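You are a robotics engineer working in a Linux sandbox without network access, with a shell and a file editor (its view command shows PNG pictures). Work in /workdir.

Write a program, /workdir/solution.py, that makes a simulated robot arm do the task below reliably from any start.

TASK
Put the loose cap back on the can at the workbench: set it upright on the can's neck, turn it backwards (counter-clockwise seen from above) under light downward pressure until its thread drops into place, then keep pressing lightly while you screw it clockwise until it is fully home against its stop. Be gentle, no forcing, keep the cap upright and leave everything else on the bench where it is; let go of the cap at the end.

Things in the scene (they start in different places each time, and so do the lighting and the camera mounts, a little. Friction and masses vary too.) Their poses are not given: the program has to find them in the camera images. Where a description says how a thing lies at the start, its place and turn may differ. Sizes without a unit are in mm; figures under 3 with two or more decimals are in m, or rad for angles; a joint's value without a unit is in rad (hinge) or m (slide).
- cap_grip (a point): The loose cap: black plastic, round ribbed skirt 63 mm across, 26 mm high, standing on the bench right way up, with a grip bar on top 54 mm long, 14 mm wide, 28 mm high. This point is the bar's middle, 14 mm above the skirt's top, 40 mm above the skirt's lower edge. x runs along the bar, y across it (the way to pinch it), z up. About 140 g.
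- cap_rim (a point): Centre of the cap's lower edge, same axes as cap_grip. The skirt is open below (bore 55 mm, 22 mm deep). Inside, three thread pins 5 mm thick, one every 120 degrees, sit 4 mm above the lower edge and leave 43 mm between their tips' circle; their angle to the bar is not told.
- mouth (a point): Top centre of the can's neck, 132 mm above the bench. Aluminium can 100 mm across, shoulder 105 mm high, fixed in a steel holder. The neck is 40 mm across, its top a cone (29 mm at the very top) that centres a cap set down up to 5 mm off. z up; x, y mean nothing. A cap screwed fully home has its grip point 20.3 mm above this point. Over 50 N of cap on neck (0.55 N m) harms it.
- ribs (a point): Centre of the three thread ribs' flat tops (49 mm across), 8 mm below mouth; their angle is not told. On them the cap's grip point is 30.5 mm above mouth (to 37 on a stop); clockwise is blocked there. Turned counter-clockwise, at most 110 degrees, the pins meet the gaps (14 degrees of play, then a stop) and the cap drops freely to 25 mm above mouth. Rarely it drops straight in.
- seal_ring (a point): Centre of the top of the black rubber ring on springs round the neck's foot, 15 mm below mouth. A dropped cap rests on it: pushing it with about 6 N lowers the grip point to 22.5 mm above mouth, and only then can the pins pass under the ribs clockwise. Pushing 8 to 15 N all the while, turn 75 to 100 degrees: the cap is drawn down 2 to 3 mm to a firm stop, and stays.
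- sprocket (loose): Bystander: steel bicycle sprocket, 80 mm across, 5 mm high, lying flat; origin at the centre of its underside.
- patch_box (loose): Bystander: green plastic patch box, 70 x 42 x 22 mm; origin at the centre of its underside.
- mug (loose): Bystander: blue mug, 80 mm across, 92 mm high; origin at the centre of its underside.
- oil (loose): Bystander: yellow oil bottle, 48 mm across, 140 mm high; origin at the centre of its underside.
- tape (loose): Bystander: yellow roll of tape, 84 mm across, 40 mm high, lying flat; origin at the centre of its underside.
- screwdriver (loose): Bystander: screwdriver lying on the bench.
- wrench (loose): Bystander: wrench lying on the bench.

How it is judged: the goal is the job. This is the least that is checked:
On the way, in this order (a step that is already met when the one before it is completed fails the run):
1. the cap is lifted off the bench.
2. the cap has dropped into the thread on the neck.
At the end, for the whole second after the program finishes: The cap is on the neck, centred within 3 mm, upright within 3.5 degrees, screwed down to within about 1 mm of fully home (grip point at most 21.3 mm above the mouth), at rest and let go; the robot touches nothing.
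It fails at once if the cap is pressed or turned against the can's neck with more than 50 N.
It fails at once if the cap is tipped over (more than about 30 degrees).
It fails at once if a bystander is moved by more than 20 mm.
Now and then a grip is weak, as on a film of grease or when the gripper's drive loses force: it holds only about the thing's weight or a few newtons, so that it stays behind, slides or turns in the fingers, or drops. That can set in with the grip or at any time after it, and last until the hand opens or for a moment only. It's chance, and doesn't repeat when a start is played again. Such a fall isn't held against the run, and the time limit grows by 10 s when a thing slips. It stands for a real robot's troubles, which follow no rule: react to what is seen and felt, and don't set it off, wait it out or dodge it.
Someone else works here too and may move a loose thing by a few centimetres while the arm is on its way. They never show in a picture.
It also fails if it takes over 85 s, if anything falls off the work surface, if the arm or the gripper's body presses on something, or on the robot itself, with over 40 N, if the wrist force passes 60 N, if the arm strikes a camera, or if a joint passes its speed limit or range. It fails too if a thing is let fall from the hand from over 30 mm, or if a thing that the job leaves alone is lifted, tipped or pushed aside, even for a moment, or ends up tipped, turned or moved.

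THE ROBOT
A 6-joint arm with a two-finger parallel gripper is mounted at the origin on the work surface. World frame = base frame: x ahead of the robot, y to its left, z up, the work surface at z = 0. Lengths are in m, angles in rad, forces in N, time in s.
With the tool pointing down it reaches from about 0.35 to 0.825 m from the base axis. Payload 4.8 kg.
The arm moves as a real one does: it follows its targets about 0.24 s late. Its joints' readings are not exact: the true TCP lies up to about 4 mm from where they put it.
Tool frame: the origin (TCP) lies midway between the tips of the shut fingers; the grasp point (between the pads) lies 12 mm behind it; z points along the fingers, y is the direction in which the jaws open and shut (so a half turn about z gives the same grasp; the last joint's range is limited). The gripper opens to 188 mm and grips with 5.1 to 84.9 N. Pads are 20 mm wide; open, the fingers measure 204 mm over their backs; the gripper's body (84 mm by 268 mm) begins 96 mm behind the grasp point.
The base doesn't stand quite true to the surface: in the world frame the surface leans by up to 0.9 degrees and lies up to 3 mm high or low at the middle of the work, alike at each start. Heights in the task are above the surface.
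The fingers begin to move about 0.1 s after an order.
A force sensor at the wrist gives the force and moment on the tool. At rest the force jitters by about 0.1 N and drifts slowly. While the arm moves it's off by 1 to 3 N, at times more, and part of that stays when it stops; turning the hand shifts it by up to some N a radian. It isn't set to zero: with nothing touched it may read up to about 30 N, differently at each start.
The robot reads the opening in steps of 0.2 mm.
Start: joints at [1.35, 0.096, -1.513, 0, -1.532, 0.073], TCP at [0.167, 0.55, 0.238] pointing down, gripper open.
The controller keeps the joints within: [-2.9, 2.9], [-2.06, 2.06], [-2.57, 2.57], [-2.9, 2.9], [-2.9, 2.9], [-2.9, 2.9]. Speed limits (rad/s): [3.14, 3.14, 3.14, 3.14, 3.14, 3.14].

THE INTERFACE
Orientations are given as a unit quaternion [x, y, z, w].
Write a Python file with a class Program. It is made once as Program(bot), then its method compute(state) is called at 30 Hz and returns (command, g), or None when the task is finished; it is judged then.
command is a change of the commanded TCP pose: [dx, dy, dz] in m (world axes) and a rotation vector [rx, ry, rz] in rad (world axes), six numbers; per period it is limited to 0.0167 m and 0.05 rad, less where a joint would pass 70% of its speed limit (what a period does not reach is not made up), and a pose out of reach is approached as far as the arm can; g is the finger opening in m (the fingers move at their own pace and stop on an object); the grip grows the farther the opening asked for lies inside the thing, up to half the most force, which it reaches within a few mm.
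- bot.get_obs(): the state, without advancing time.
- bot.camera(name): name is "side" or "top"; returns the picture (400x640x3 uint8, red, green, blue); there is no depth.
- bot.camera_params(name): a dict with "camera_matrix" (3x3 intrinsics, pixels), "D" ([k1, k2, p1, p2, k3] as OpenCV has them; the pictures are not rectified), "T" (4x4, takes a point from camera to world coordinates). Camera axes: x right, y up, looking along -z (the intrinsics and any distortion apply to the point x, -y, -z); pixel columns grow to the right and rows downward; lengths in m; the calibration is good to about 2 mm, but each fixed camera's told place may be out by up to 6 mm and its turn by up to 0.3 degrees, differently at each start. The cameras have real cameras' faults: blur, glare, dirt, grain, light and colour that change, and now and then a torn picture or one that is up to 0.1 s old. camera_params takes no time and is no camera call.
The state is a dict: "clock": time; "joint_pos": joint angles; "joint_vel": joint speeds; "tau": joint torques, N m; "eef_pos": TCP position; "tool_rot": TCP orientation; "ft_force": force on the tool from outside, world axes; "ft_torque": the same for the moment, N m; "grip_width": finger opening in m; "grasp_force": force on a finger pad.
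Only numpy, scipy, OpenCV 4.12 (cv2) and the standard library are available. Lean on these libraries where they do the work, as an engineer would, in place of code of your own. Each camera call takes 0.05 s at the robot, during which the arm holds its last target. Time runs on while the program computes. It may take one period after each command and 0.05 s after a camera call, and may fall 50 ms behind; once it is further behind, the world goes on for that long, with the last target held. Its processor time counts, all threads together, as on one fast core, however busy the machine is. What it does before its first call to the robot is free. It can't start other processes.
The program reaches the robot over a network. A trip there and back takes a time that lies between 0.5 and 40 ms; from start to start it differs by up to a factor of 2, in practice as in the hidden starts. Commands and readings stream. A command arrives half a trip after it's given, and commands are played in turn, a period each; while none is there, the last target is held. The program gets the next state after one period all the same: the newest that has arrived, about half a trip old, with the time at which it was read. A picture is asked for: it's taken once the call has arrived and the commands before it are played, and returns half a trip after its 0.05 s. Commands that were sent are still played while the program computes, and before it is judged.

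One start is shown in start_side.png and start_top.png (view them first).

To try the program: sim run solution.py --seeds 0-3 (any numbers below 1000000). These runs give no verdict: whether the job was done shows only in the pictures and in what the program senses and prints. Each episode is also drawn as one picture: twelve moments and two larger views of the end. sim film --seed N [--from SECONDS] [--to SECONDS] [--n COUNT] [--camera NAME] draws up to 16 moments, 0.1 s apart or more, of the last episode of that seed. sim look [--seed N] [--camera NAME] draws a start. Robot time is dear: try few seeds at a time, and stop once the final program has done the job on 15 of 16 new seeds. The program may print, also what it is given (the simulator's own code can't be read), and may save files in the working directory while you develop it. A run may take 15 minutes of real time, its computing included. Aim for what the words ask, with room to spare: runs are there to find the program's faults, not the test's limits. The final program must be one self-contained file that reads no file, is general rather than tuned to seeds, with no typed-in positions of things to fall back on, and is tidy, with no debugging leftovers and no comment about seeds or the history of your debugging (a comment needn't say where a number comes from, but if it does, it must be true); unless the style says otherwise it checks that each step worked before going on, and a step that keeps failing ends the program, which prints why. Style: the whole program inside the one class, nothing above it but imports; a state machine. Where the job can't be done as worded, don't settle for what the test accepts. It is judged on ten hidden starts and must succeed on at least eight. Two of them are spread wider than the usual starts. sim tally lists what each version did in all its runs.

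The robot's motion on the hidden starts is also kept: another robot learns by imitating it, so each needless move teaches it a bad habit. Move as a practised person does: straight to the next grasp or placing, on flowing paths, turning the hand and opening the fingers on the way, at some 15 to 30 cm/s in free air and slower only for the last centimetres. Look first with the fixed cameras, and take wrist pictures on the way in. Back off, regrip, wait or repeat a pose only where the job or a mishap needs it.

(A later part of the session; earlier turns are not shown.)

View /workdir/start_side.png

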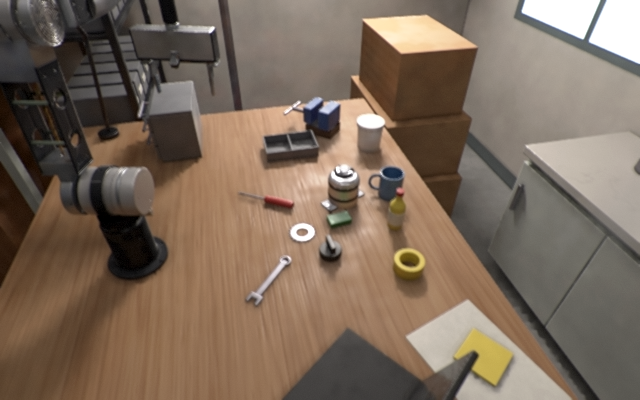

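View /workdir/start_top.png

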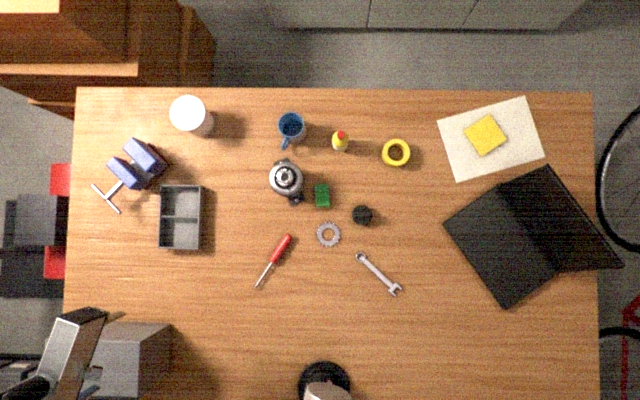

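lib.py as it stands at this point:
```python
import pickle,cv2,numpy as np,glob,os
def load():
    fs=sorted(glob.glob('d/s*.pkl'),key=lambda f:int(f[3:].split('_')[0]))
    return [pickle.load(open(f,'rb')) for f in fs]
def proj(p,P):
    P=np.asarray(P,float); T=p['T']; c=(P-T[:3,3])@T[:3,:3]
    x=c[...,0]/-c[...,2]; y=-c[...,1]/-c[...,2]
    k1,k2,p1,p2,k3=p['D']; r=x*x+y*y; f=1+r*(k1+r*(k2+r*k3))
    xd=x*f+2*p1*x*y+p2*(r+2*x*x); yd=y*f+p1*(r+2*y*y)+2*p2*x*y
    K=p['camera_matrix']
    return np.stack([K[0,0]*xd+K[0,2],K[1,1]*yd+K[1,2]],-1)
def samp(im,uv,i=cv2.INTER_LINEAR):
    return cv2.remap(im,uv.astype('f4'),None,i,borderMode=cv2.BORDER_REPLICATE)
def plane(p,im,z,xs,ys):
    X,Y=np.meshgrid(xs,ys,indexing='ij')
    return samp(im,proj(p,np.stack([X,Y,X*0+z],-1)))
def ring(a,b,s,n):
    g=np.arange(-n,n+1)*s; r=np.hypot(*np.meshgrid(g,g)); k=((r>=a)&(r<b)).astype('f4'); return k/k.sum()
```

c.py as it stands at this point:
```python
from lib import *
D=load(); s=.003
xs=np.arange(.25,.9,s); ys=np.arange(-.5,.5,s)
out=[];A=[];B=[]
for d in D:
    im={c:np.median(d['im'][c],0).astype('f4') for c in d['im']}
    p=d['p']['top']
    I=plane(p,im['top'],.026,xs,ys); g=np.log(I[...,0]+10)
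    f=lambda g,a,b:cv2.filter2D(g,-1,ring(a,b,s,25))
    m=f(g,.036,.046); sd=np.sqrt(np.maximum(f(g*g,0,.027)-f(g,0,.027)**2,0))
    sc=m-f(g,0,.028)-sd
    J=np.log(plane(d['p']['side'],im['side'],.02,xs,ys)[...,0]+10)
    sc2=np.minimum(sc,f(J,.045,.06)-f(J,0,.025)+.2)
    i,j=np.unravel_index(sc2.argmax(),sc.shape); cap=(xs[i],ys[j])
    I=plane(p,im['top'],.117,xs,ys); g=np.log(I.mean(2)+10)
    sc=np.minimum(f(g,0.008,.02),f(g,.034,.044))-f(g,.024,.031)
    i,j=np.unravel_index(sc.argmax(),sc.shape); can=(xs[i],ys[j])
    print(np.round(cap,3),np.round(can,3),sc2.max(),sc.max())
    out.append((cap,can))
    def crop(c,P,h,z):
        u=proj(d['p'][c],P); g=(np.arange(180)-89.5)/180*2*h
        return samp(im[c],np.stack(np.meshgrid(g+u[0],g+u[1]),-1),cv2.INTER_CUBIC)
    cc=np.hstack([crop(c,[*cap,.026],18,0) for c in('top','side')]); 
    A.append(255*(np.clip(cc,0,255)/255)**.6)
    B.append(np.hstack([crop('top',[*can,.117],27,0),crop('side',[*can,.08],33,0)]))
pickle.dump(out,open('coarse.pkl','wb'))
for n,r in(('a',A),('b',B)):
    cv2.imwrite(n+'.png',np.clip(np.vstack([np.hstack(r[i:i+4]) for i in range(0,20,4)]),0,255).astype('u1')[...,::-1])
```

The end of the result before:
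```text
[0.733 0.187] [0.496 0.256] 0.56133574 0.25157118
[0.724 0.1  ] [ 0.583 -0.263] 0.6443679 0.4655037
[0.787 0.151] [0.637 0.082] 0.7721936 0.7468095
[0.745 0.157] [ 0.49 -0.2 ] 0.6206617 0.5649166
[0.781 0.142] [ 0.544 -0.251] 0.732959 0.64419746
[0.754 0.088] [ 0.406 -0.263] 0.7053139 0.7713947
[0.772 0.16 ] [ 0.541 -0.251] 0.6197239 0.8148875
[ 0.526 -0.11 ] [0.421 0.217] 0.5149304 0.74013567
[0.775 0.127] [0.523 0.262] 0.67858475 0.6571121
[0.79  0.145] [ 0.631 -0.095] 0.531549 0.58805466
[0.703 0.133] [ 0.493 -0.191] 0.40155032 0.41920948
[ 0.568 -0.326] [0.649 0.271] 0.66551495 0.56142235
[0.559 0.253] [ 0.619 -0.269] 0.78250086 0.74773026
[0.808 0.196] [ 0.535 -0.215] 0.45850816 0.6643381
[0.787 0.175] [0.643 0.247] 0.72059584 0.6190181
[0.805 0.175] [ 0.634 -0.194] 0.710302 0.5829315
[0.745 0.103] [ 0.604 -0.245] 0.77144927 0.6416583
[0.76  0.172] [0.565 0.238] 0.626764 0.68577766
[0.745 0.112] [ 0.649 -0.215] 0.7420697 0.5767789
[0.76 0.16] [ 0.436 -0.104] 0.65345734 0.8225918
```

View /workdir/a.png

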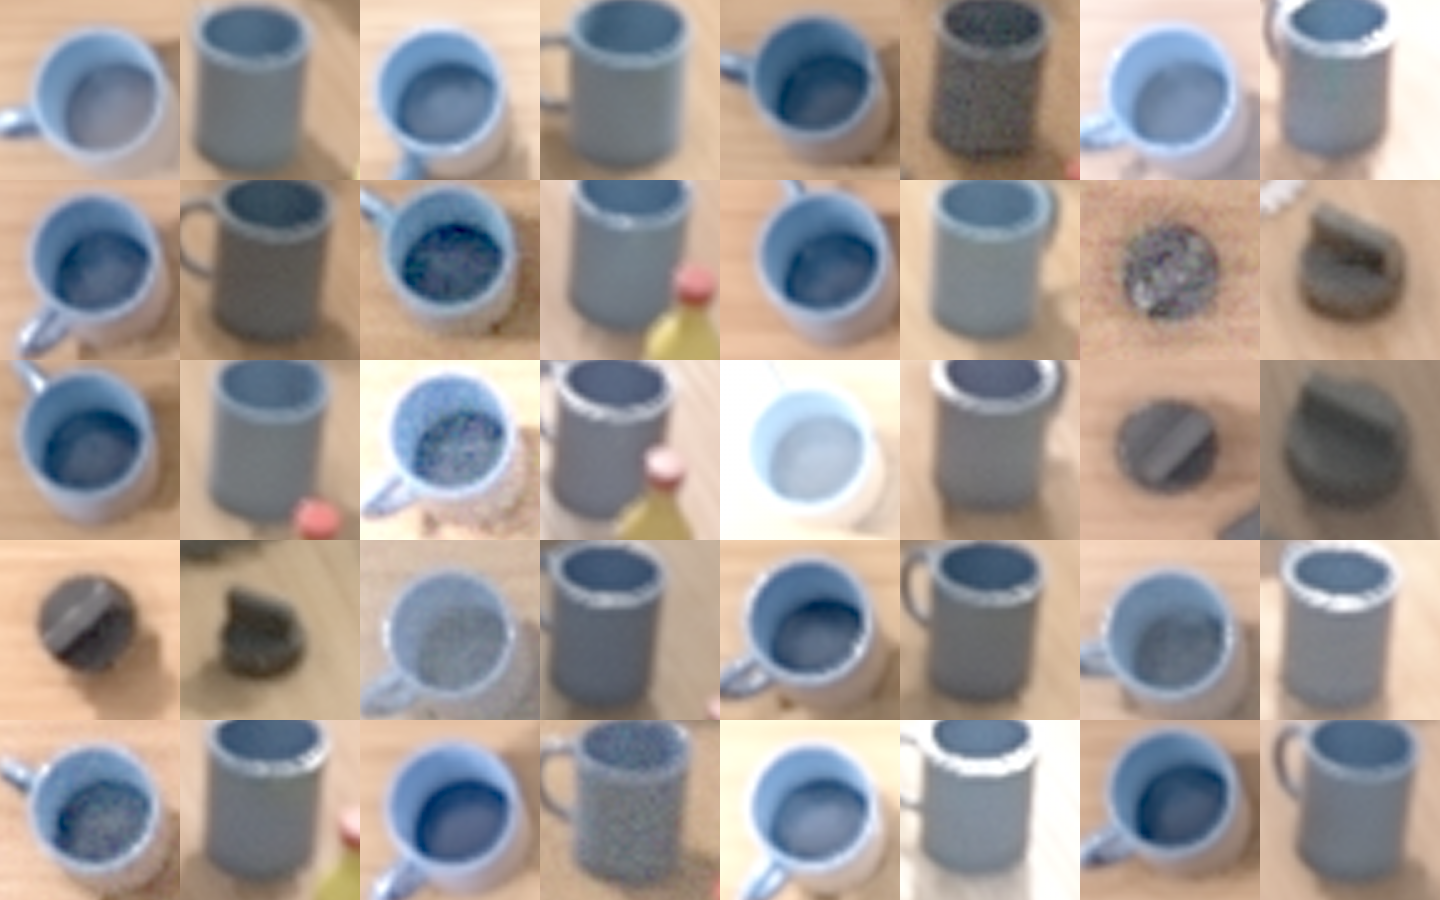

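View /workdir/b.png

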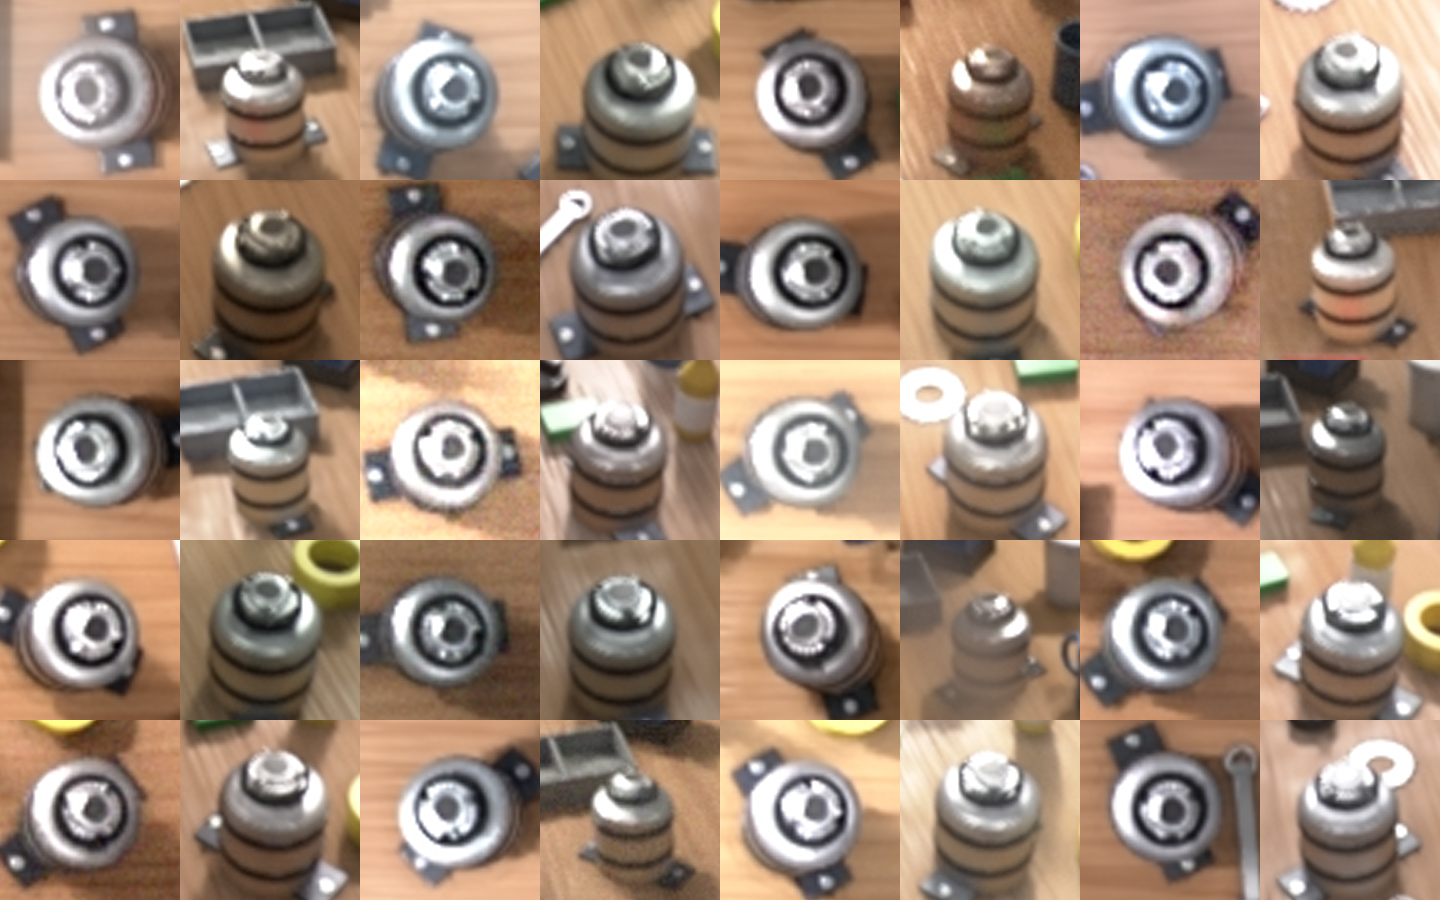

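```bash
cd /workdir; sed -i "s/g=np.log(I\[...,0\]+10)/g=np.log(I.max(2)+10)/; s/,xs,ys)\[...,0\]+10)/,xs,ys).max(2)+10)/" c.py; python3 c.py
cat > v2.py <<'E'
from lib import *
D=load(); C=pickle.load(open('coarse.pkl','rb'))
R=[]
for k in (1,5,6,13,16,19):
    d=D[k]; can=C[k][1]; r=[]
    im={c:np.mean(d['im'][c],0).astype('f4') for c in d['im']}
    p=d['p']['side']; v=np.array([*can,0])-p['T'][:3,3]; v[2]=0; v/=np.linalg.norm(v); u=np.array([v[1],-v[0],0])
    a,z=np.meshgrid(np.arange(-150,150)*.0005,(360-np.arange(450))*.0005)
    S=samp(im['side'],proj(p,np.array([*can,0])+a[...,None]*u+z[...,None]*np.array([0,0,1])),cv2.INTER_CUBIC)
    g=np.arange(-150,150)*.0005
    T=samp(im['top'],proj(d['p']['top'],np.stack([*np.meshgrid(can[0]-g,can[1]-g,indexing='ij'),np.full((300,300),.117)],-1)),cv2.INTER_CUBIC)
    R.append(np.vstack([T,S]))
cv2.imwrite('v.png',np.clip(np.hstack(R),0,255).astype('u1')[...,::-1])
E
python3 v2.py
```

View /workdir/a.png

View /workdir/v.png

```text
[ 0.475 -0.062] [0.496 0.256] 0.5265797 0.25157118
[0.445 0.325] [ 0.583 -0.263] 0.42287448 0.4655037
[ 0.655 -0.116] [0.637 0.082] 0.61267436 0.7468095
[0.553 0.145] [ 0.49 -0.2 ] 0.31934246 0.5649166
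[0.469 0.145] [ 0.544 -0.251] 0.5788991 0.64419746
[0.658 0.196] [ 0.406 -0.263] 0.54877394 0.7713947
[0.55 0.31] [ 0.541 -0.251] 0.60861546 0.8148875
[ 0.526 -0.11 ] [0.421 0.217] 0.49627227 0.74013567
[ 0.565 -0.26 ] [0.523 0.262] 0.5783357 0.6571121
[0.604 0.106] [ 0.631 -0.095] 0.5047441 0.58805466
[0.463 0.304] [ 0.493 -0.191] 0.27775943 0.41920948
[ 0.568 -0.326] [0.649 0.271] 0.646762 0.56142235
[0.559 0.253] [ 0.619 -0.269] 0.7821486 0.74773026
[ 0.721 -0.266] [ 0.535 -0.215] 0.3623039 0.6643381
[ 0.523 -0.116] [0.643 0.247] 0.63270056 0.6190181
[ 0.358 -0.5  ] [ 0.634 -0.194] 0.3815057 0.5829315
[0.511 0.07 ] [ 0.604 -0.245] 0.55642724 0.6416583
[ 0.532 -0.185] [0.565 0.238] 0.61509037 0.68577766
[0.421 0.1  ] [ 0.649 -0.215] 0.5407204 0.5767789
[0.436 0.136] [ 0.436 -0.104] 0.643259 0.8225918
```

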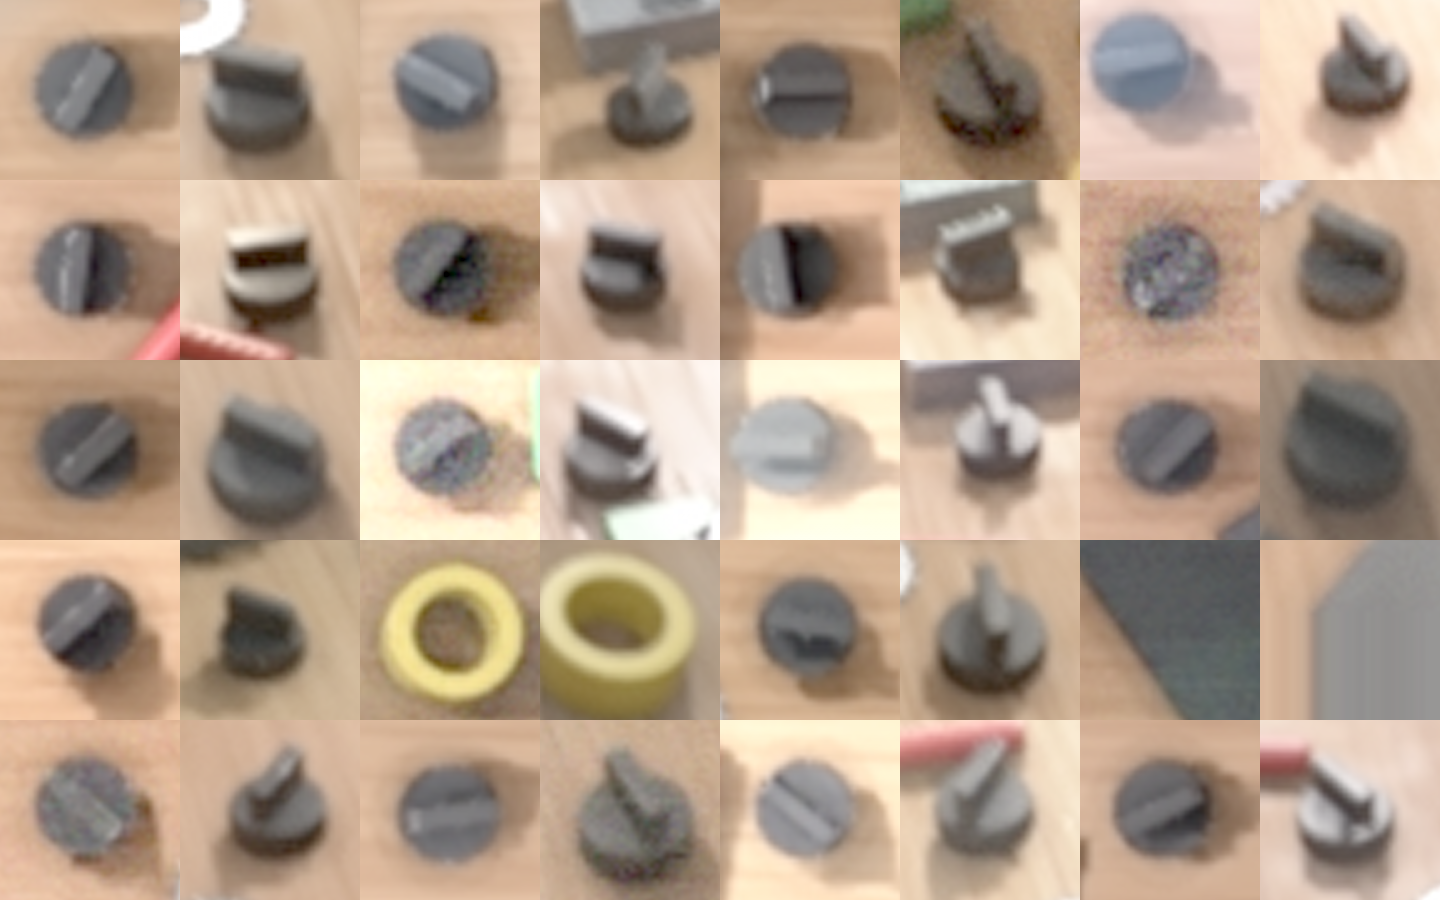

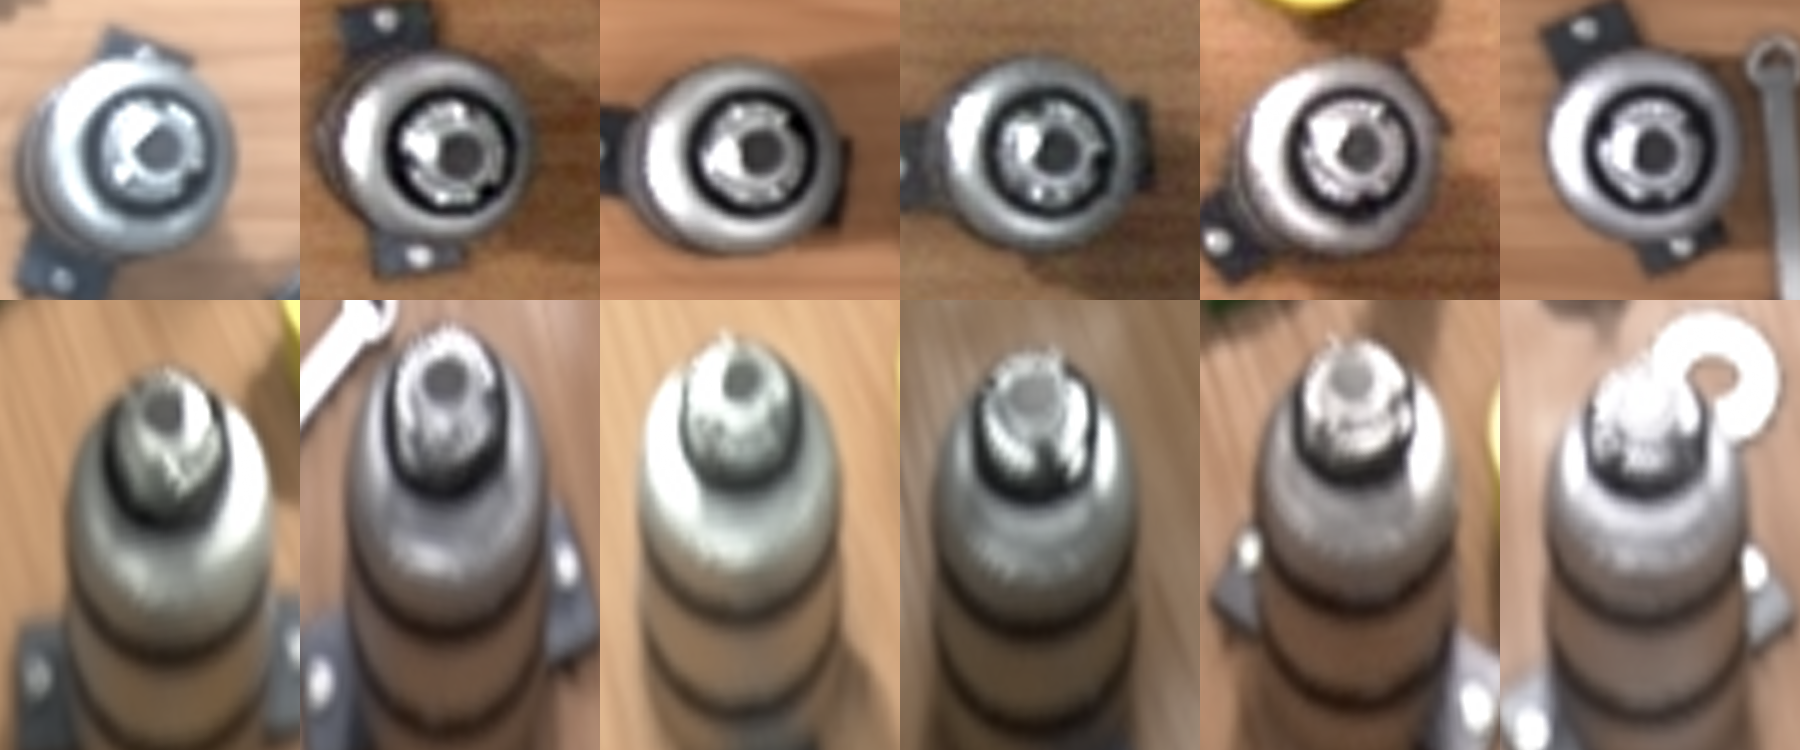

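```bash
cd /workdir; cat > fit.py <<'E'
from lib import *
import time
from scipy.optimize import minimize
A=np.linspace(0,2*np.pi,28,endpoint=False)
def circ(r,z): return np.c_[r*np.cos(A),r*np.sin(A),np.full(len(A),z)]
def lathe(rows): return [(np.vstack([circ(r0,z0),circ(r1,z1)])/1000,k) for r0,z0,r1,z1,k in rows]
def can_parts(g):
    b1,b2,w,zs,z2,r2,rs,zl,rm,rr=g
    return lathe([(50,b1-14,50,b1-w,0),(50.5,b1-w,50.5,b1+w,1),(50,b1+w,50,b2-w,0),(50.5,b2-w,50.5,b2+w,1),(50,b2+w,50,zs,2),(50,zs,r2,z2,3),(r2,z2,rs,zl,4),(rs,zl,rs,117,5),(rr,120,rr,124,6),(20,124,14.5,132,7),(rm,132,rm,132,8)])
def cap_parts(yaw,view):
    c,s=np.cos(yaw),np.sin(yaw); R=np.array([[c,-s,0],[s,c,0],[0,0,1]])
    box=np.array([[x,y,z] for x in(-.027,.027) for y in(-.007,.007) for z in(.026,.054)])
    near=box[:,1]*(view@R[:,1])>0
    return lathe([(31.5,0,31.5,26,0),(31.5,26,31.5,26,1)])+[(box@R.T,2),(box[near]@R.T,3),(box[1::2]@R.T,4)]
def band(x): return cv2.GaussianBlur(x,(0,0),.6)-cv2.GaussianBlur(x,(0,0),3.)
def render(p,parts,P,o,size):
    S=4; lab=np.zeros((size[1]*S,size[0]*S),'u1')
    for pts,k in parts:
        uv=((proj(p,pts+P)-o+.5)*S-.5)*16
        cv2.fillConvexPoly(lab,cv2.convexHull(np.rint(uv).astype('i4')),k+1,cv2.LINE_8,4)
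    K=max(k for _,k in parts)+1
    return [cv2.GaussianBlur(cv2.resize((lab==k+1).view('u1')*255,size,interpolation=cv2.INTER_AREA).astype('f4')/255,(0,0),.7) for k in range(K)]
def peak(s):
    i=int(np.clip(s.argmax(),1,len(s)-2)); a,b,c=s[i-1:i+2]
    return i+np.clip(.5*(a-c)/min(a-2*b+c,-1e-9),-1,1)
def match(p,im,models,P,n=6):
    uv=proj(p,np.vstack([q for m in models for q,_ in m])+P)
    o=np.floor(uv.min(0))-5; size=tuple(int(v) for v in np.ceil(uv.max(0))+6-o)
    Q=[];cover=0
    Ms=[render(p,m,P,o,size) for m in models]
    mask=cv2.dilate((sum(sum(M) for M in Ms)>.3).view('u1'),np.ones((5,5)))>0
    for M in Ms:
        B=np.stack([band(m)[mask] for m in M],1)
        Q.append(B@np.linalg.inv(np.linalg.cholesky(B.T@B+.05*np.eye(len(M),dtype='f4'))).T)
    Q=np.stack(Q,1)
    pad=n+8
    I=cv2.getRectSubPix(im,(size[0]+2*pad,size[1]+2*pad),(o[0]+(size[0]-1)/2,o[1]+(size[1]-1)/2)).astype('f4')
    I=np.sqrt(I+8)
    ch=[band(I.mean(2)),band(1.5*(I[...,0]-I[...,2]))]
    W=np.stack([np.lib.stride_tricks.sliding_window_view(c[8:-8,8:-8],mask.shape)[:,:,mask] for c in ch])
    E=((W.reshape(-1,W.shape[-1])@Q.reshape(len(Q),-1))**2).reshape(2,2*n+1,2*n+1,len(models),-1).sum((0,4))
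    tot=(W**2).sum((0,3))
    k=np.unravel_index(E.argmax(),E.shape)
    d=np.array([peak(E[k[0],:,k[2]]),peak(E[:,k[1],k[2]])])-n
    return d,E.max((0,1))/tot[k[:2]],E.max()
def back(p,uv,z):
    n=cv2.undistortPoints(np.array(uv,float).reshape(1,1,2),p['camera_matrix'],p['D']).ravel()
    r=p['T'][:3,:3]@[n[0],-n[1],-1]; c=p['T'][:3,3]
    return c+r*(z-c[2])/r[2]
def locate(p,im,mf,P,zc,it=2):
    P=np.array(P,float)
    for i in range(it):
        d,s,e=match(p,im,mf(P),P,6 if i==0 else 2)
        P=back(p,proj(p,P+[0,0,zc])+d,P[2]+zc)-[0,0,zc]
    return P,s
E
cat > f1.py <<'E'
from fit import *
D=load(); C=pickle.load(open('coarse.pkl','rb'))
for d in D: d['m']={c:np.mean(d['im'][c],0).astype('f4') for c in d['im']}
g=np.array([35,75,2.5,90,100,44,32,108,10,24.])
pos={(k,c):np.array([*C[k][1],0]) for k in range(20) for c in('top','side')}
def run(g,it,upd=False):
    t=0
    for (k,c),P in pos.items():
        Q,s=locate(D[k]['p'][c],D[k]['m'][c],lambda P:[can_parts(g)],P,.11,it) if upd else (P,match(D[k]['p'][c],D[k]['m'][c],[can_parts(g)],P,1)[1])
        if upd: pos[k,c]=Q
        t+=s[0]
    return t/40
for r in range(7):
    best=run(g,3,True); st=[2,2,1,1,1,.5,.5][r]
    for i in range(len(g)):
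        for sg in(1,-1):
            h=g.copy(); h[i]+=sg*st*(.5 if i in(2,8,6,9) else 1); v=run(h,1)
            if v>best: best=v;g=h;break
    print(best,g)
for k in range(20): print(k,pos[k,'top'][:2].round(3),((pos[k,'side']-pos[k,'top'])*1000).round(1)[:2],[match(D[k]['p'][c],D[k]['m'][c],[can_parts(g)],pos[k,c],1)[1].round(2) for c in('top','side')])
E
export OMP_NUM_THREADS=1 OPENBLAS_NUM_THREADS=1; time python3 f1.py
cat > f2.py <<'E'
from fit import *
D=load(); C=[list(c) for c in pickle.load(open('coarse.pkl','rb'))]
C[13][0]=(.545,.17); C[15][0]=(.61,.205);C[3][0]=(.56,.152)
Y=np.arange(24)*np.pi/24
for k,d in enumerate(D):
    o=[];t=time.time()
    for c in('top','side'):
        p=d['p'][c]; im=np.mean(d['im'][c],0).astype('f4')
        P,s=locate(p,im,lambda P:[cap_parts(y,p['T'][:3,3]-P) for y in Y],[*C[k][0],0],.026)
        i=s.argmax(); o.append((P,((i-1+peak(s[[i-1,i,(i+1)%24]]))*7.5)%180,s.max(),s.max()-np.median(s)))
    print(k,o[0][0][:2].round(3),((o[1][0]-o[0][0])*1000).round(1)[:2],np.round(o[0][1:],2),np.round(o[1][1:],2),round(time.time()-t,3))
E
python3 f2.py
```

```text
0.7082072 [ 33.   75.    3.5  92.   98.   44.   32.  110.   10.   25. ]
0.7154272 [ 33.   75.    4.5  94.   96.   44.   32.  110.   10.   26. ]
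0.7169637 [ 33.   76.    5.   94.   95.   44.   32.  110.   10.5  26. ]
0.7171901 [ 32.   76.    5.5  94.   94.   44.   32.  110.   10.5  26. ]
0.71814 [ 32.   76.    5.5  94.   94.   44.   32.  109.   10.5  26. ]
0.71865004 [ 32.   75.5   5.5  94.   93.5  44.   32.  109.   10.5  26. ]
0.71869653 [ 32.   75.5   5.5  94.   93.5  44.   32.  109.   10.5  26. ]
0 [0.495 0.255] [-7.2  1.6] [array([0.74], dtype=float32), array([0.7], dtype=float32)]
1 [ 0.583 -0.263] [ 4.6 -9.7] [array([0.71], dtype=float32), array([0.69], dtype=float32)]
2 [0.638 0.083] [1.3 3.4] [array([0.79], dtype=float32), array([0.62], dtype=float32)]
3 [ 0.489 -0.202] [1.3 5.2] [array([0.77], dtype=float32), array([0.75], dtype=float32)]
4 [ 0.543 -0.251] [2.4 7.1] [array([0.73], dtype=float32), array([0.69], dtype=float32)]
5 [ 0.406 -0.263] [-0.8  8.2] [array([0.75], dtype=float32), array([0.74], dtype=float32)]
6 [ 0.54  -0.252] [-0.6  9.9] [array([0.81], dtype=float32), array([0.79], dtype=float32)]
7 [0.42  0.216] [5.3 7.2] [array([0.84], dtype=float32), array([0.83], dtype=float32)]
8 [0.523 0.263] [-2.2 -6. ] [array([0.77], dtype=float32), array([0.71], dtype=float32)]
9 [ 0.631 -0.094] [-10.3   4.7] [array([0.72], dtype=float32), array([0.63], dtype=float32)]
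10 [ 0.492 -0.192] [8.9 8.3] [array([0.74], dtype=float32), array([0.64], dtype=float32)]
11 [0.651 0.272] [-1.1 16. ] [array([0.73], dtype=float32), array([0.66], dtype=float32)]
12 [ 0.619 -0.27 ] [-3.   6.4] [array([0.77], dtype=float32), array([0.7], dtype=float32)]
13 [ 0.534 -0.215] [-5.8  4. ] [array([0.78], dtype=float32), array([0.68], dtype=float32)]
14 [0.644 0.248] [-0.6 -3.9] [array([0.66], dtype=float32), array([0.5], dtype=float32)]
15 [ 0.633 -0.195] [ 1.6 -1.7] [array([0.75], dtype=float32), array([0.65], dtype=float32)]
16 [ 0.603 -0.246] [6.4 8.1] [array([0.81], dtype=float32), array([0.68], dtype=float32)]
17 [0.565 0.238] [ 2.2 -4.2] [array([0.73], dtype=float32), array([0.65], dtype=float32)]
18 [ 0.649 -0.216] [1.6 8.7] [array([0.7], dtype=float32), array([0.7], dtype=float32)]
19 [ 0.437 -0.104] [-2.5  1.6] [array([0.8], dtype=float32), array([0.66], dtype=float32)]
0 [ 0.475 -0.058] [-6.4 -0.9] [1.4582e+02 7.8000e-01 1.2000e-01] [145.32   0.6    0.3 ] 0.156
1 [0.45  0.328] [  0.7 -47.2] [60.    0.81  0.13] [176.83   0.64   0.18] 0.111
2 [ 0.655 -0.112] [2.2 2. ] [95.23  0.69  0.2 ] [91.13  0.68  0.27] 0.097
3 [0.571 0.164] [-0.2  4.1] [9.729e+01 7.200e-01 6.000e-02] [95.86  0.73  0.3 ] 0.114
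4 [0.469 0.15 ] [-0.8 -3.3] [1.7501e+02 7.1000e-01 1.7000e-01] [177.85   0.72   0.32] 0.095
5 [0.66 0.2 ] [-1.5  5.3] [144.02   0.66   0.21] [139.59   0.75   0.34] 0.099
6 [0.55  0.324] [-3.9  2.8] [13.19  0.61  0.28] [13.44  0.6   0.31] 0.102
7 [ 0.524 -0.11 ] [6.1 7.9] [1.3131e+02 7.1000e-01 1.1000e-01] [133.69   0.73   0.33] 0.101
8 [ 0.565 -0.259] [-0.3 -2.5] [131.67   0.81   0.16] [134.12   0.75   0.36] 0.102
9 [0.605 0.11 ] [-11.5   2.5] [1.2427e+02 6.3000e-01 6.0000e-02] [122.37   0.77   0.35] 0.101
10 [0.466 0.319] [7.  6.8] [90.8   0.52  0.1 ] [85.54  0.67  0.34] 0.1
11 [ 0.57  -0.325] [1.2 9.2] [1.345e+02 8.300e-01 1.200e-01] [136.42   0.76   0.32] 0.105
12 [0.563 0.255] [-7.8  1.9] [1.3169e+02 7.1000e-01 1.2000e-01] [134.86   0.73   0.24] 0.106
13 [0.549 0.18 ] [-8.2 -1.4] [9.968e+01 6.400e-01 5.000e-02] [93.25  0.77  0.39] 0.102
14 [ 0.525 -0.114] [-1.4 -1. ] [79.57  0.72  0.09] [80.62  0.7   0.27] 0.097
15 [0.613 0.222] [-0.3 -9.7] [37.31  0.64  0.1 ] [42.94  0.79  0.37] 0.101
16 [0.513 0.073] [4.4 4. ] [47.74  0.61  0.07] [50.6   0.75  0.29] 0.098
17 [ 0.529 -0.185] [ 5.2 -3.1] [9.931e+01 7.900e-01 9.000e-02] [97.49  0.76  0.35] 0.106
18 [0.421 0.102] [-2.4  9.2] [5.738e+01 7.000e-01 4.000e-02] [48.82  0.55  0.25] 0.099
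19 [0.437 0.14 ] [-4.1 -1.8] [1.1743e+02 6.6000e-01 7.0000e-02] [114.74   0.69   0.37] 0.095

real	0m25.794s
user	0m24.693s
sys	0m0.921s
```

```bash
cd /workdir; cat > base.py <<'E'
import numpy as np, cv2, pickle
from scipy.spatial.transform import Rotation as Rot
class Base:
    def __init__(s,bot):
        s.bot=bot; s.gen=None; s.log=[]; s.pics=[]; s.g=.188; s.tag=''
    def compute(s,st):
        s.st=st
        if s.gen is None:
            s.p=st['eef_pos'].copy(); s.R=Rot.from_quat(st['tool_rot']); s.P=s.p.copy(); s.Q=s.R
            x=s.R.as_matrix()[:,0]; s.yaw=np.arctan2(x[1],x[0]); s.gen=s.run()
        try: next(s.gen)
        except StopIteration:
            pickle.dump({'log':s.log,'pics':s.pics,'p':{c:s.bot.camera_params(c) for c in('side','top')}},open('/workdir/d/%s.pkl'%s.name,'wb')); return None
        R=Rot.from_euler('z',s.yaw)*Rot.from_euler('x',np.pi)
        d=s.p-s.P; r=(R*s.Q.inv()).as_rotvec(); d*=min(1,.0166/(np.linalg.norm(d)+1e-12)); r*=min(1,.049/(np.linalg.norm(r)+1e-12))
        s.P=s.P+d; s.Q=Rot.from_rotvec(r)*s.Q
        s.log.append(dict(st,P=s.P.copy(),yaw=s.yaw,g=s.g,tag=s.tag))
        return np.r_[d,r],s.g
    def wait(s,n):
        for i in range(n): yield
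    def go(s,p,yaw=None,v=.25):
        a=s.p.copy(); y=s.yaw; yaw=y if yaw is None else yaw; p=np.array(p,float)
        n=int(max(np.linalg.norm(p-a)/v,abs(yaw-y)/.9,.2)*30*1.57)+1
        for i in range(1,n+1):
            u=.5-.5*np.cos(np.pi*i/n); s.p=a+u*(p-a); s.yaw=y+u*(yaw-y); yield
    def snap(s,tag):
        s.pics.append((tag,s.st,{c:[s.bot.camera(c) for i in range(2)] for c in('side','top')}))
E
cat base.py > e1.py; cat >> e1.py <<'E'
class Program(Base):
    name='e1'
    def run(s):
        s.g=0
        yield from s.go([.45,.45,.25],0)
        for k,(x,y) in enumerate([(.63,.28),(.6,.1),(.6,-.25),(.42,-.3),(.36,-.03)]):
            yield from s.go([x,y,.18]); yield from s.go([x,y,.016]); yield from s.wait(15)
            if k==0:
                s.tag='step'; s.p=s.p+[0,0,.005]; s.yaw+=.04; yield from s.wait(25); s.p=s.p-[0,0,.005]; s.yaw-=.04; yield from s.wait(25)
            s.tag='touch%d'%k; f=s.st['ft_force'][2]
            while s.st['ft_force'][2]-f<2 and s.p[2]>-.015:
                s.p=s.p-[0,0,.008/30]; yield
            yield from s.wait(20); s.snap('t'); s.tag=''
            yield from s.go([x,y,.18])
E
sim run e1.py --seeds 0; cat > a1.py <<'E'
import pickle,numpy as np
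from scipy.spatial.transform import Rotation as Rot
np.set_printoptions(precision=3,suppress=True,linewidth=170)
d=pickle.load(open('d/e1.pkl','rb')); L=d['log']
for l in [l for l in L if l['tag']=='step'][:22]:
    x=Rot.from_quat(l['tool_rot']).as_matrix()[:,0]
    print(round(l['clock'],3),(l['eef_pos']-l['P'])*1000,round(np.arctan2(x[1],x[0])-l['yaw'],4),l['ft_force'],l['ft_torque'])
for k in range(5):
    T=[l for l in L if l['tag']=='touch%d'%k]; print(k)
    for l in T[:1]+(T[-30:] if k==0 else T[-24::6]): print(round(l['clock'],3),l['P']*1000,l['eef_pos']*1000,l['ft_force']-T[0]['ft_force'],l['ft_torque']-T[0]['ft_torque'])
E
python3 a1.py
```

```text
seed 0: ran (41.32 s, 0.1 s of it while the program computed)
  peaks (forces smoothed over 0.04 s; joint_speed as a share of its limit): {'wrist_N': 12.08, 'joint_speed': 0.17}
seed 0 drawn, picture: /workdir/pics/film_21_0.png
1 run
5.4 [ 0.997 -1.083 -0.955] -0.0381 [  9.251  15.369 -27.541] [ 0.259 -0.256 -0.04 ]
5.433 [ 0.977 -1.091 -1.116] -0.0381 [  9.435  15.167 -27.348] [ 0.264 -0.26  -0.042]
5.467 [ 0.945 -1.115 -1.245] -0.0381 [  9.464  15.12  -27.226] [ 0.27  -0.271 -0.05 ]
5.5 [ 0.906 -1.149 -1.271] -0.0364 [  8.947  14.751 -27.587] [ 0.25  -0.24  -0.054]
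5.533 [ 0.999 -1.112 -1.191] -0.0319 [  9.726  14.879 -27.138] [ 0.257 -0.274 -0.052]
5.567 [ 0.994 -1.101 -1.153] -0.0269 [  9.263  14.729 -26.765] [ 0.264 -0.264 -0.058]
5.6 [ 0.939 -1.129 -1.259] -0.022 [  9.233  14.909 -27.242] [ 0.265 -0.265 -0.057]
5.633 [ 0.694 -1.254 -1.254] -0.0177 [  9.115  15.316 -27.241] [ 0.273 -0.276 -0.043]
5.667 [ 0.366 -1.434 -1.186] -0.014 [  9.722  15.024 -26.576] [ 0.257 -0.278 -0.056]
5.7 [ 0.081 -1.57  -1.198] -0.0108 [  9.352  15.016 -27.051] [ 0.261 -0.277 -0.052]
5.733 [-0.252 -1.741 -1.247] -0.0083 [  9.856  14.748 -26.593] [ 0.247 -0.275 -0.047]
5.767 [-0.452 -1.877 -1.247] -0.0062 [  9.651  14.927 -27.321] [ 0.257 -0.268 -0.053]
5.8 [-0.584 -1.924 -1.164] -0.0045 [  9.583  15.189 -27.174] [ 0.262 -0.279 -0.063]
5.833 [-0.748 -2.015 -1.204] -0.0031 [  9.591  15.118 -27.361] [ 0.274 -0.272 -0.049]
5.867 [-0.893 -2.093 -1.232] -0.0021 [  9.563  15.077 -27.108] [ 0.266 -0.273 -0.047]
5.9 [-0.985 -2.137 -1.226] -0.0013 [  9.538  14.963 -27.046] [ 0.265 -0.293 -0.048]
5.933 [-1.052 -2.177 -1.17 ] -0.0006 [  9.985  15.526 -27.547] [ 0.276 -0.306 -0.045]
5.967 [-1.117 -2.195 -0.943] -0.0001 [  9.513  14.757 -27.022] [ 0.251 -0.264 -0.067]
6.0 [-1.    -2.148 -0.542] 0.0003 [ 10.14   15.439 -26.824] [ 0.264 -0.283 -0.058]
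6.033 [-0.89  -2.083 -0.131] 0.0006 [  9.695  15.306 -27.039] [ 0.276 -0.284 -0.054]
6.067 [-0.851 -2.063  0.173] 0.0009 [  9.513  15.447 -26.924] [ 0.274 -0.272 -0.064]
6.1 [-0.836 -2.055  0.425] 0.001 [  9.287  15.55  -27.286] [ 0.263 -0.256 -0.061]
0
7.067 [630.    280.     15.733] [631.649 279.23   20.478] [0. 0. 0.] [0. 0. 0.]
9.133 [630.  280.   -0.8] [630.741 278.78    4.473] [ 0.126 -0.158  0.158] [-0.01  -0.002  0.005]
9.167 [630.    280.     -1.067] [630.735 278.774   4.203] [ 0.209 -0.146  0.036] [ 0.006 -0.019 -0.005]
9.2 [630.    280.     -1.333] [630.73  278.782   3.94 ] [ 0.214 -0.313 -0.057] [-0.01  -0.002  0.011]
9.233 [630.  280.   -1.6] [630.731 278.77    3.671] [ 0.021 -0.085  0.006] [ 0.001 -0.001  0.007]
9.267 [630.    280.     -1.867] [630.73  278.761   3.407] [ 0.514 -0.073  0.3  ] [ 0.002 -0.009  0.001]
9.3 [630.    280.     -2.133] [630.727 278.771   3.138] [ 0.227 -0.244  0.095] [ 0.004 -0.011 -0.006]
9.333 [630.  280.   -2.4] [630.742 278.784   2.88 ] [0.371 0.034 0.051] [ 0.007 -0.007 -0.003]
9.367 [630.    280.     -2.667] [630.73  278.786   2.603] [ 0.567 -0.068 -0.03 ] [ 0.01  -0.029 -0.002]
9.4 [630.    280.     -2.933] [630.726 278.776   2.332] [ 0.289 -0.122  0.174] [-0.002 -0.013  0.004]
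9.433 [630.  280.   -3.2] [630.737 278.802   2.317] [ 0.158 -0.208  1.01 ] [-0.004  0.037  0.   ]
9.467 [630.  280.   -3.2] [630.764 278.792   2.273] [ 0.063 -0.123  2.709] [ 0.017  0.053 -0.004]
9.5 [630.  280.   -3.2] [630.765 278.778   2.259] [-0.266  0.032  3.058] [ 0.02   0.031 -0.002]
9.533 [630.  280.   -3.2] [630.758 278.775   2.242] [0.15  0.032 3.946] [ 0.027  0.052 -0.005]
9.567 [630.  280.   -3.2] [630.74  278.774   2.218] [-0.027  0.211  5.05 ] [ 0.041  0.057 -0.003]
9.6 [630.  280.   -3.2] [630.758 278.773   2.23 ] [-0.066  0.207  5.864] [ 0.045  0.044 -0.001]
9.633 [630.  280.   -3.2] [630.76  278.775   2.222] [-0.077  0.435  6.513] [ 0.076  0.058 -0.01 ]
9.667 [630.  280.   -3.2] [630.744 278.787   2.201] [-0.516  0.159  7.   ] [0.074 0.063 0.001]
9.7 [630.  280.   -3.2] [630.745 278.766   2.195] [-0.279  0.25   7.431] [ 0.084  0.066 -0.002]
9.733 [630.  280.   -3.2] [630.731 278.778   2.194] [-0.303  0.457  7.394] [ 0.069  0.069 -0.012]
9.767 [630.  280.   -3.2] [630.727 278.772   2.177] [-0.519  0.399  7.796] [ 0.08   0.071 -0.001]
9.8 [630.  280.   -3.2] [630.753 278.778   2.204] [-0.22   0.535  7.613] [ 0.078  0.063 -0.001]
9.833 [630.  280.   -3.2] [630.744 278.776   2.195] [-0.334  0.181  8.005] [0.08  0.068 0.001]
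9.867 [630.  280.   -3.2] [630.749 278.783   2.212] [-0.324  0.298  7.692] [0.079 0.07  0.007]
9.9 [630.  280.   -3.2] [630.735 278.779   2.188] [-0.318  0.52   7.899] [ 0.081  0.07  -0.013]
9.933 [630.  280.   -3.2] [630.729 278.78    2.186] [-0.449  0.439  7.898] [ 0.074  0.069 -0.008]
9.967 [630.  280.   -3.2] [630.738 278.773   2.188] [-0.45   0.243  7.792] [ 0.088  0.062 -0.008]
10.0 [630.  280.   -3.2] [630.739 278.777   2.187] [-0.122  0.274  8.086] [ 0.089  0.075 -0.009]
10.033 [630.  280.   -3.2] [630.727 278.774   2.166] [-0.146  0.376  7.971] [ 0.085  0.068 -0.002]
10.067 [630.  280.   -3.2] [630.745 278.777   2.191] [-0.273  0.141  8.303] [ 0.088  0.067 -0.009]
10.1 [630.  280.   -3.2] [630.747 278.759   2.194] [-0.356  0.202  8.241] [ 0.084  0.069 -0.006]
1
14.225 [600.    100.     15.733] [601.04   98.69   20.122] [0. 0. 0.] [0. 0. 0.]
16.292 [600.  100.   -0.8] [600.75   98.755   4.478] [-0.076 -0.487  0.112] [ 0.002 -0.002  0.005]
16.492 [600.  100.   -1.6] [600.758  98.74    3.821] [-0.439 -0.055  5.493] [ 0.064  0.054 -0.007]
16.692 [600.  100.   -1.6] [600.756  98.747   3.783] [-0.662  0.616  8.664] [ 0.126  0.072 -0.012]
16.892 [600.  100.   -1.6] [600.738  98.758   3.769] [-0.835  0.238  9.526] [0.108 0.155 0.007]
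2
22.217 [ 600.    -250.      15.733] [ 601.086 -251.263   20.031] [0. 0. 0.] [0. 0. 0.]
23.783 [ 600.  -250.     3.2] [ 600.801 -251.17     8.469] [0.227 0.073 0.368] [-0.015  0.001  0.008]
23.983 [ 600.  -250.     2.4] [ 600.786 -251.185    7.89 ] [-0.357  0.407  4.856] [ 0.081  0.016 -0.001]
24.183 [ 600.  -250.     2.4] [ 600.778 -251.187    7.85 ] [-0.28   0.741  7.984] [ 0.133 -0.017  0.001]
24.383 [ 600.  -250.     2.4] [ 600.774 -251.177    7.835] [-0.239  0.607  8.398] [ 0.139 -0.009  0.005]
3
28.667 [ 420.    -300.      15.733] [ 420.927 -301.544   20.105] [0. 0. 0.] [0. 0. 0.]
30.233 [ 420.  -300.     3.2] [ 420.787 -301.222    8.475] [-0.447 -0.115  0.189] [0.004 0.013 0.003]
30.433 [ 420.  -300.     2.4] [ 420.792 -301.251    7.431] [-0.941  0.386  4.733] [0.2   0.175 0.008]
30.633 [ 420.  -300.     2.4] [ 420.776 -301.252    7.352] [-2.331  1.882 10.434] [ 0.478  0.465 -0.009]
30.833 [ 420.  -300.     2.4] [ 420.81  -301.25     7.364] [-2.183  2.423 11.376] [ 0.517  0.48  -0.009]
4
35.692 [360.    -30.     15.733] [360.97  -31.356  20.005] [0. 0. 0.] [0. 0. 0.]
37.725 [360.    -30.     -0.533] [360.759 -31.179   4.753] [-0.161 -0.423  0.188] [-0.015 -0.007 -0.002]
37.925 [360.    -30.     -1.333] [360.751 -31.193   3.685] [-0.328  0.046  4.181] [ 0.082  0.046 -0.005]
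38.125 [360.    -30.     -1.333] [360.744 -31.203   3.637] [-0.65   0.744 10.516] [0.213 0.038 0.002]
38.325 [360.    -30.     -1.333] [360.747 -31.203   3.624] [-0.474  1.264 11.568] [0.237 0.023 0.001]
```

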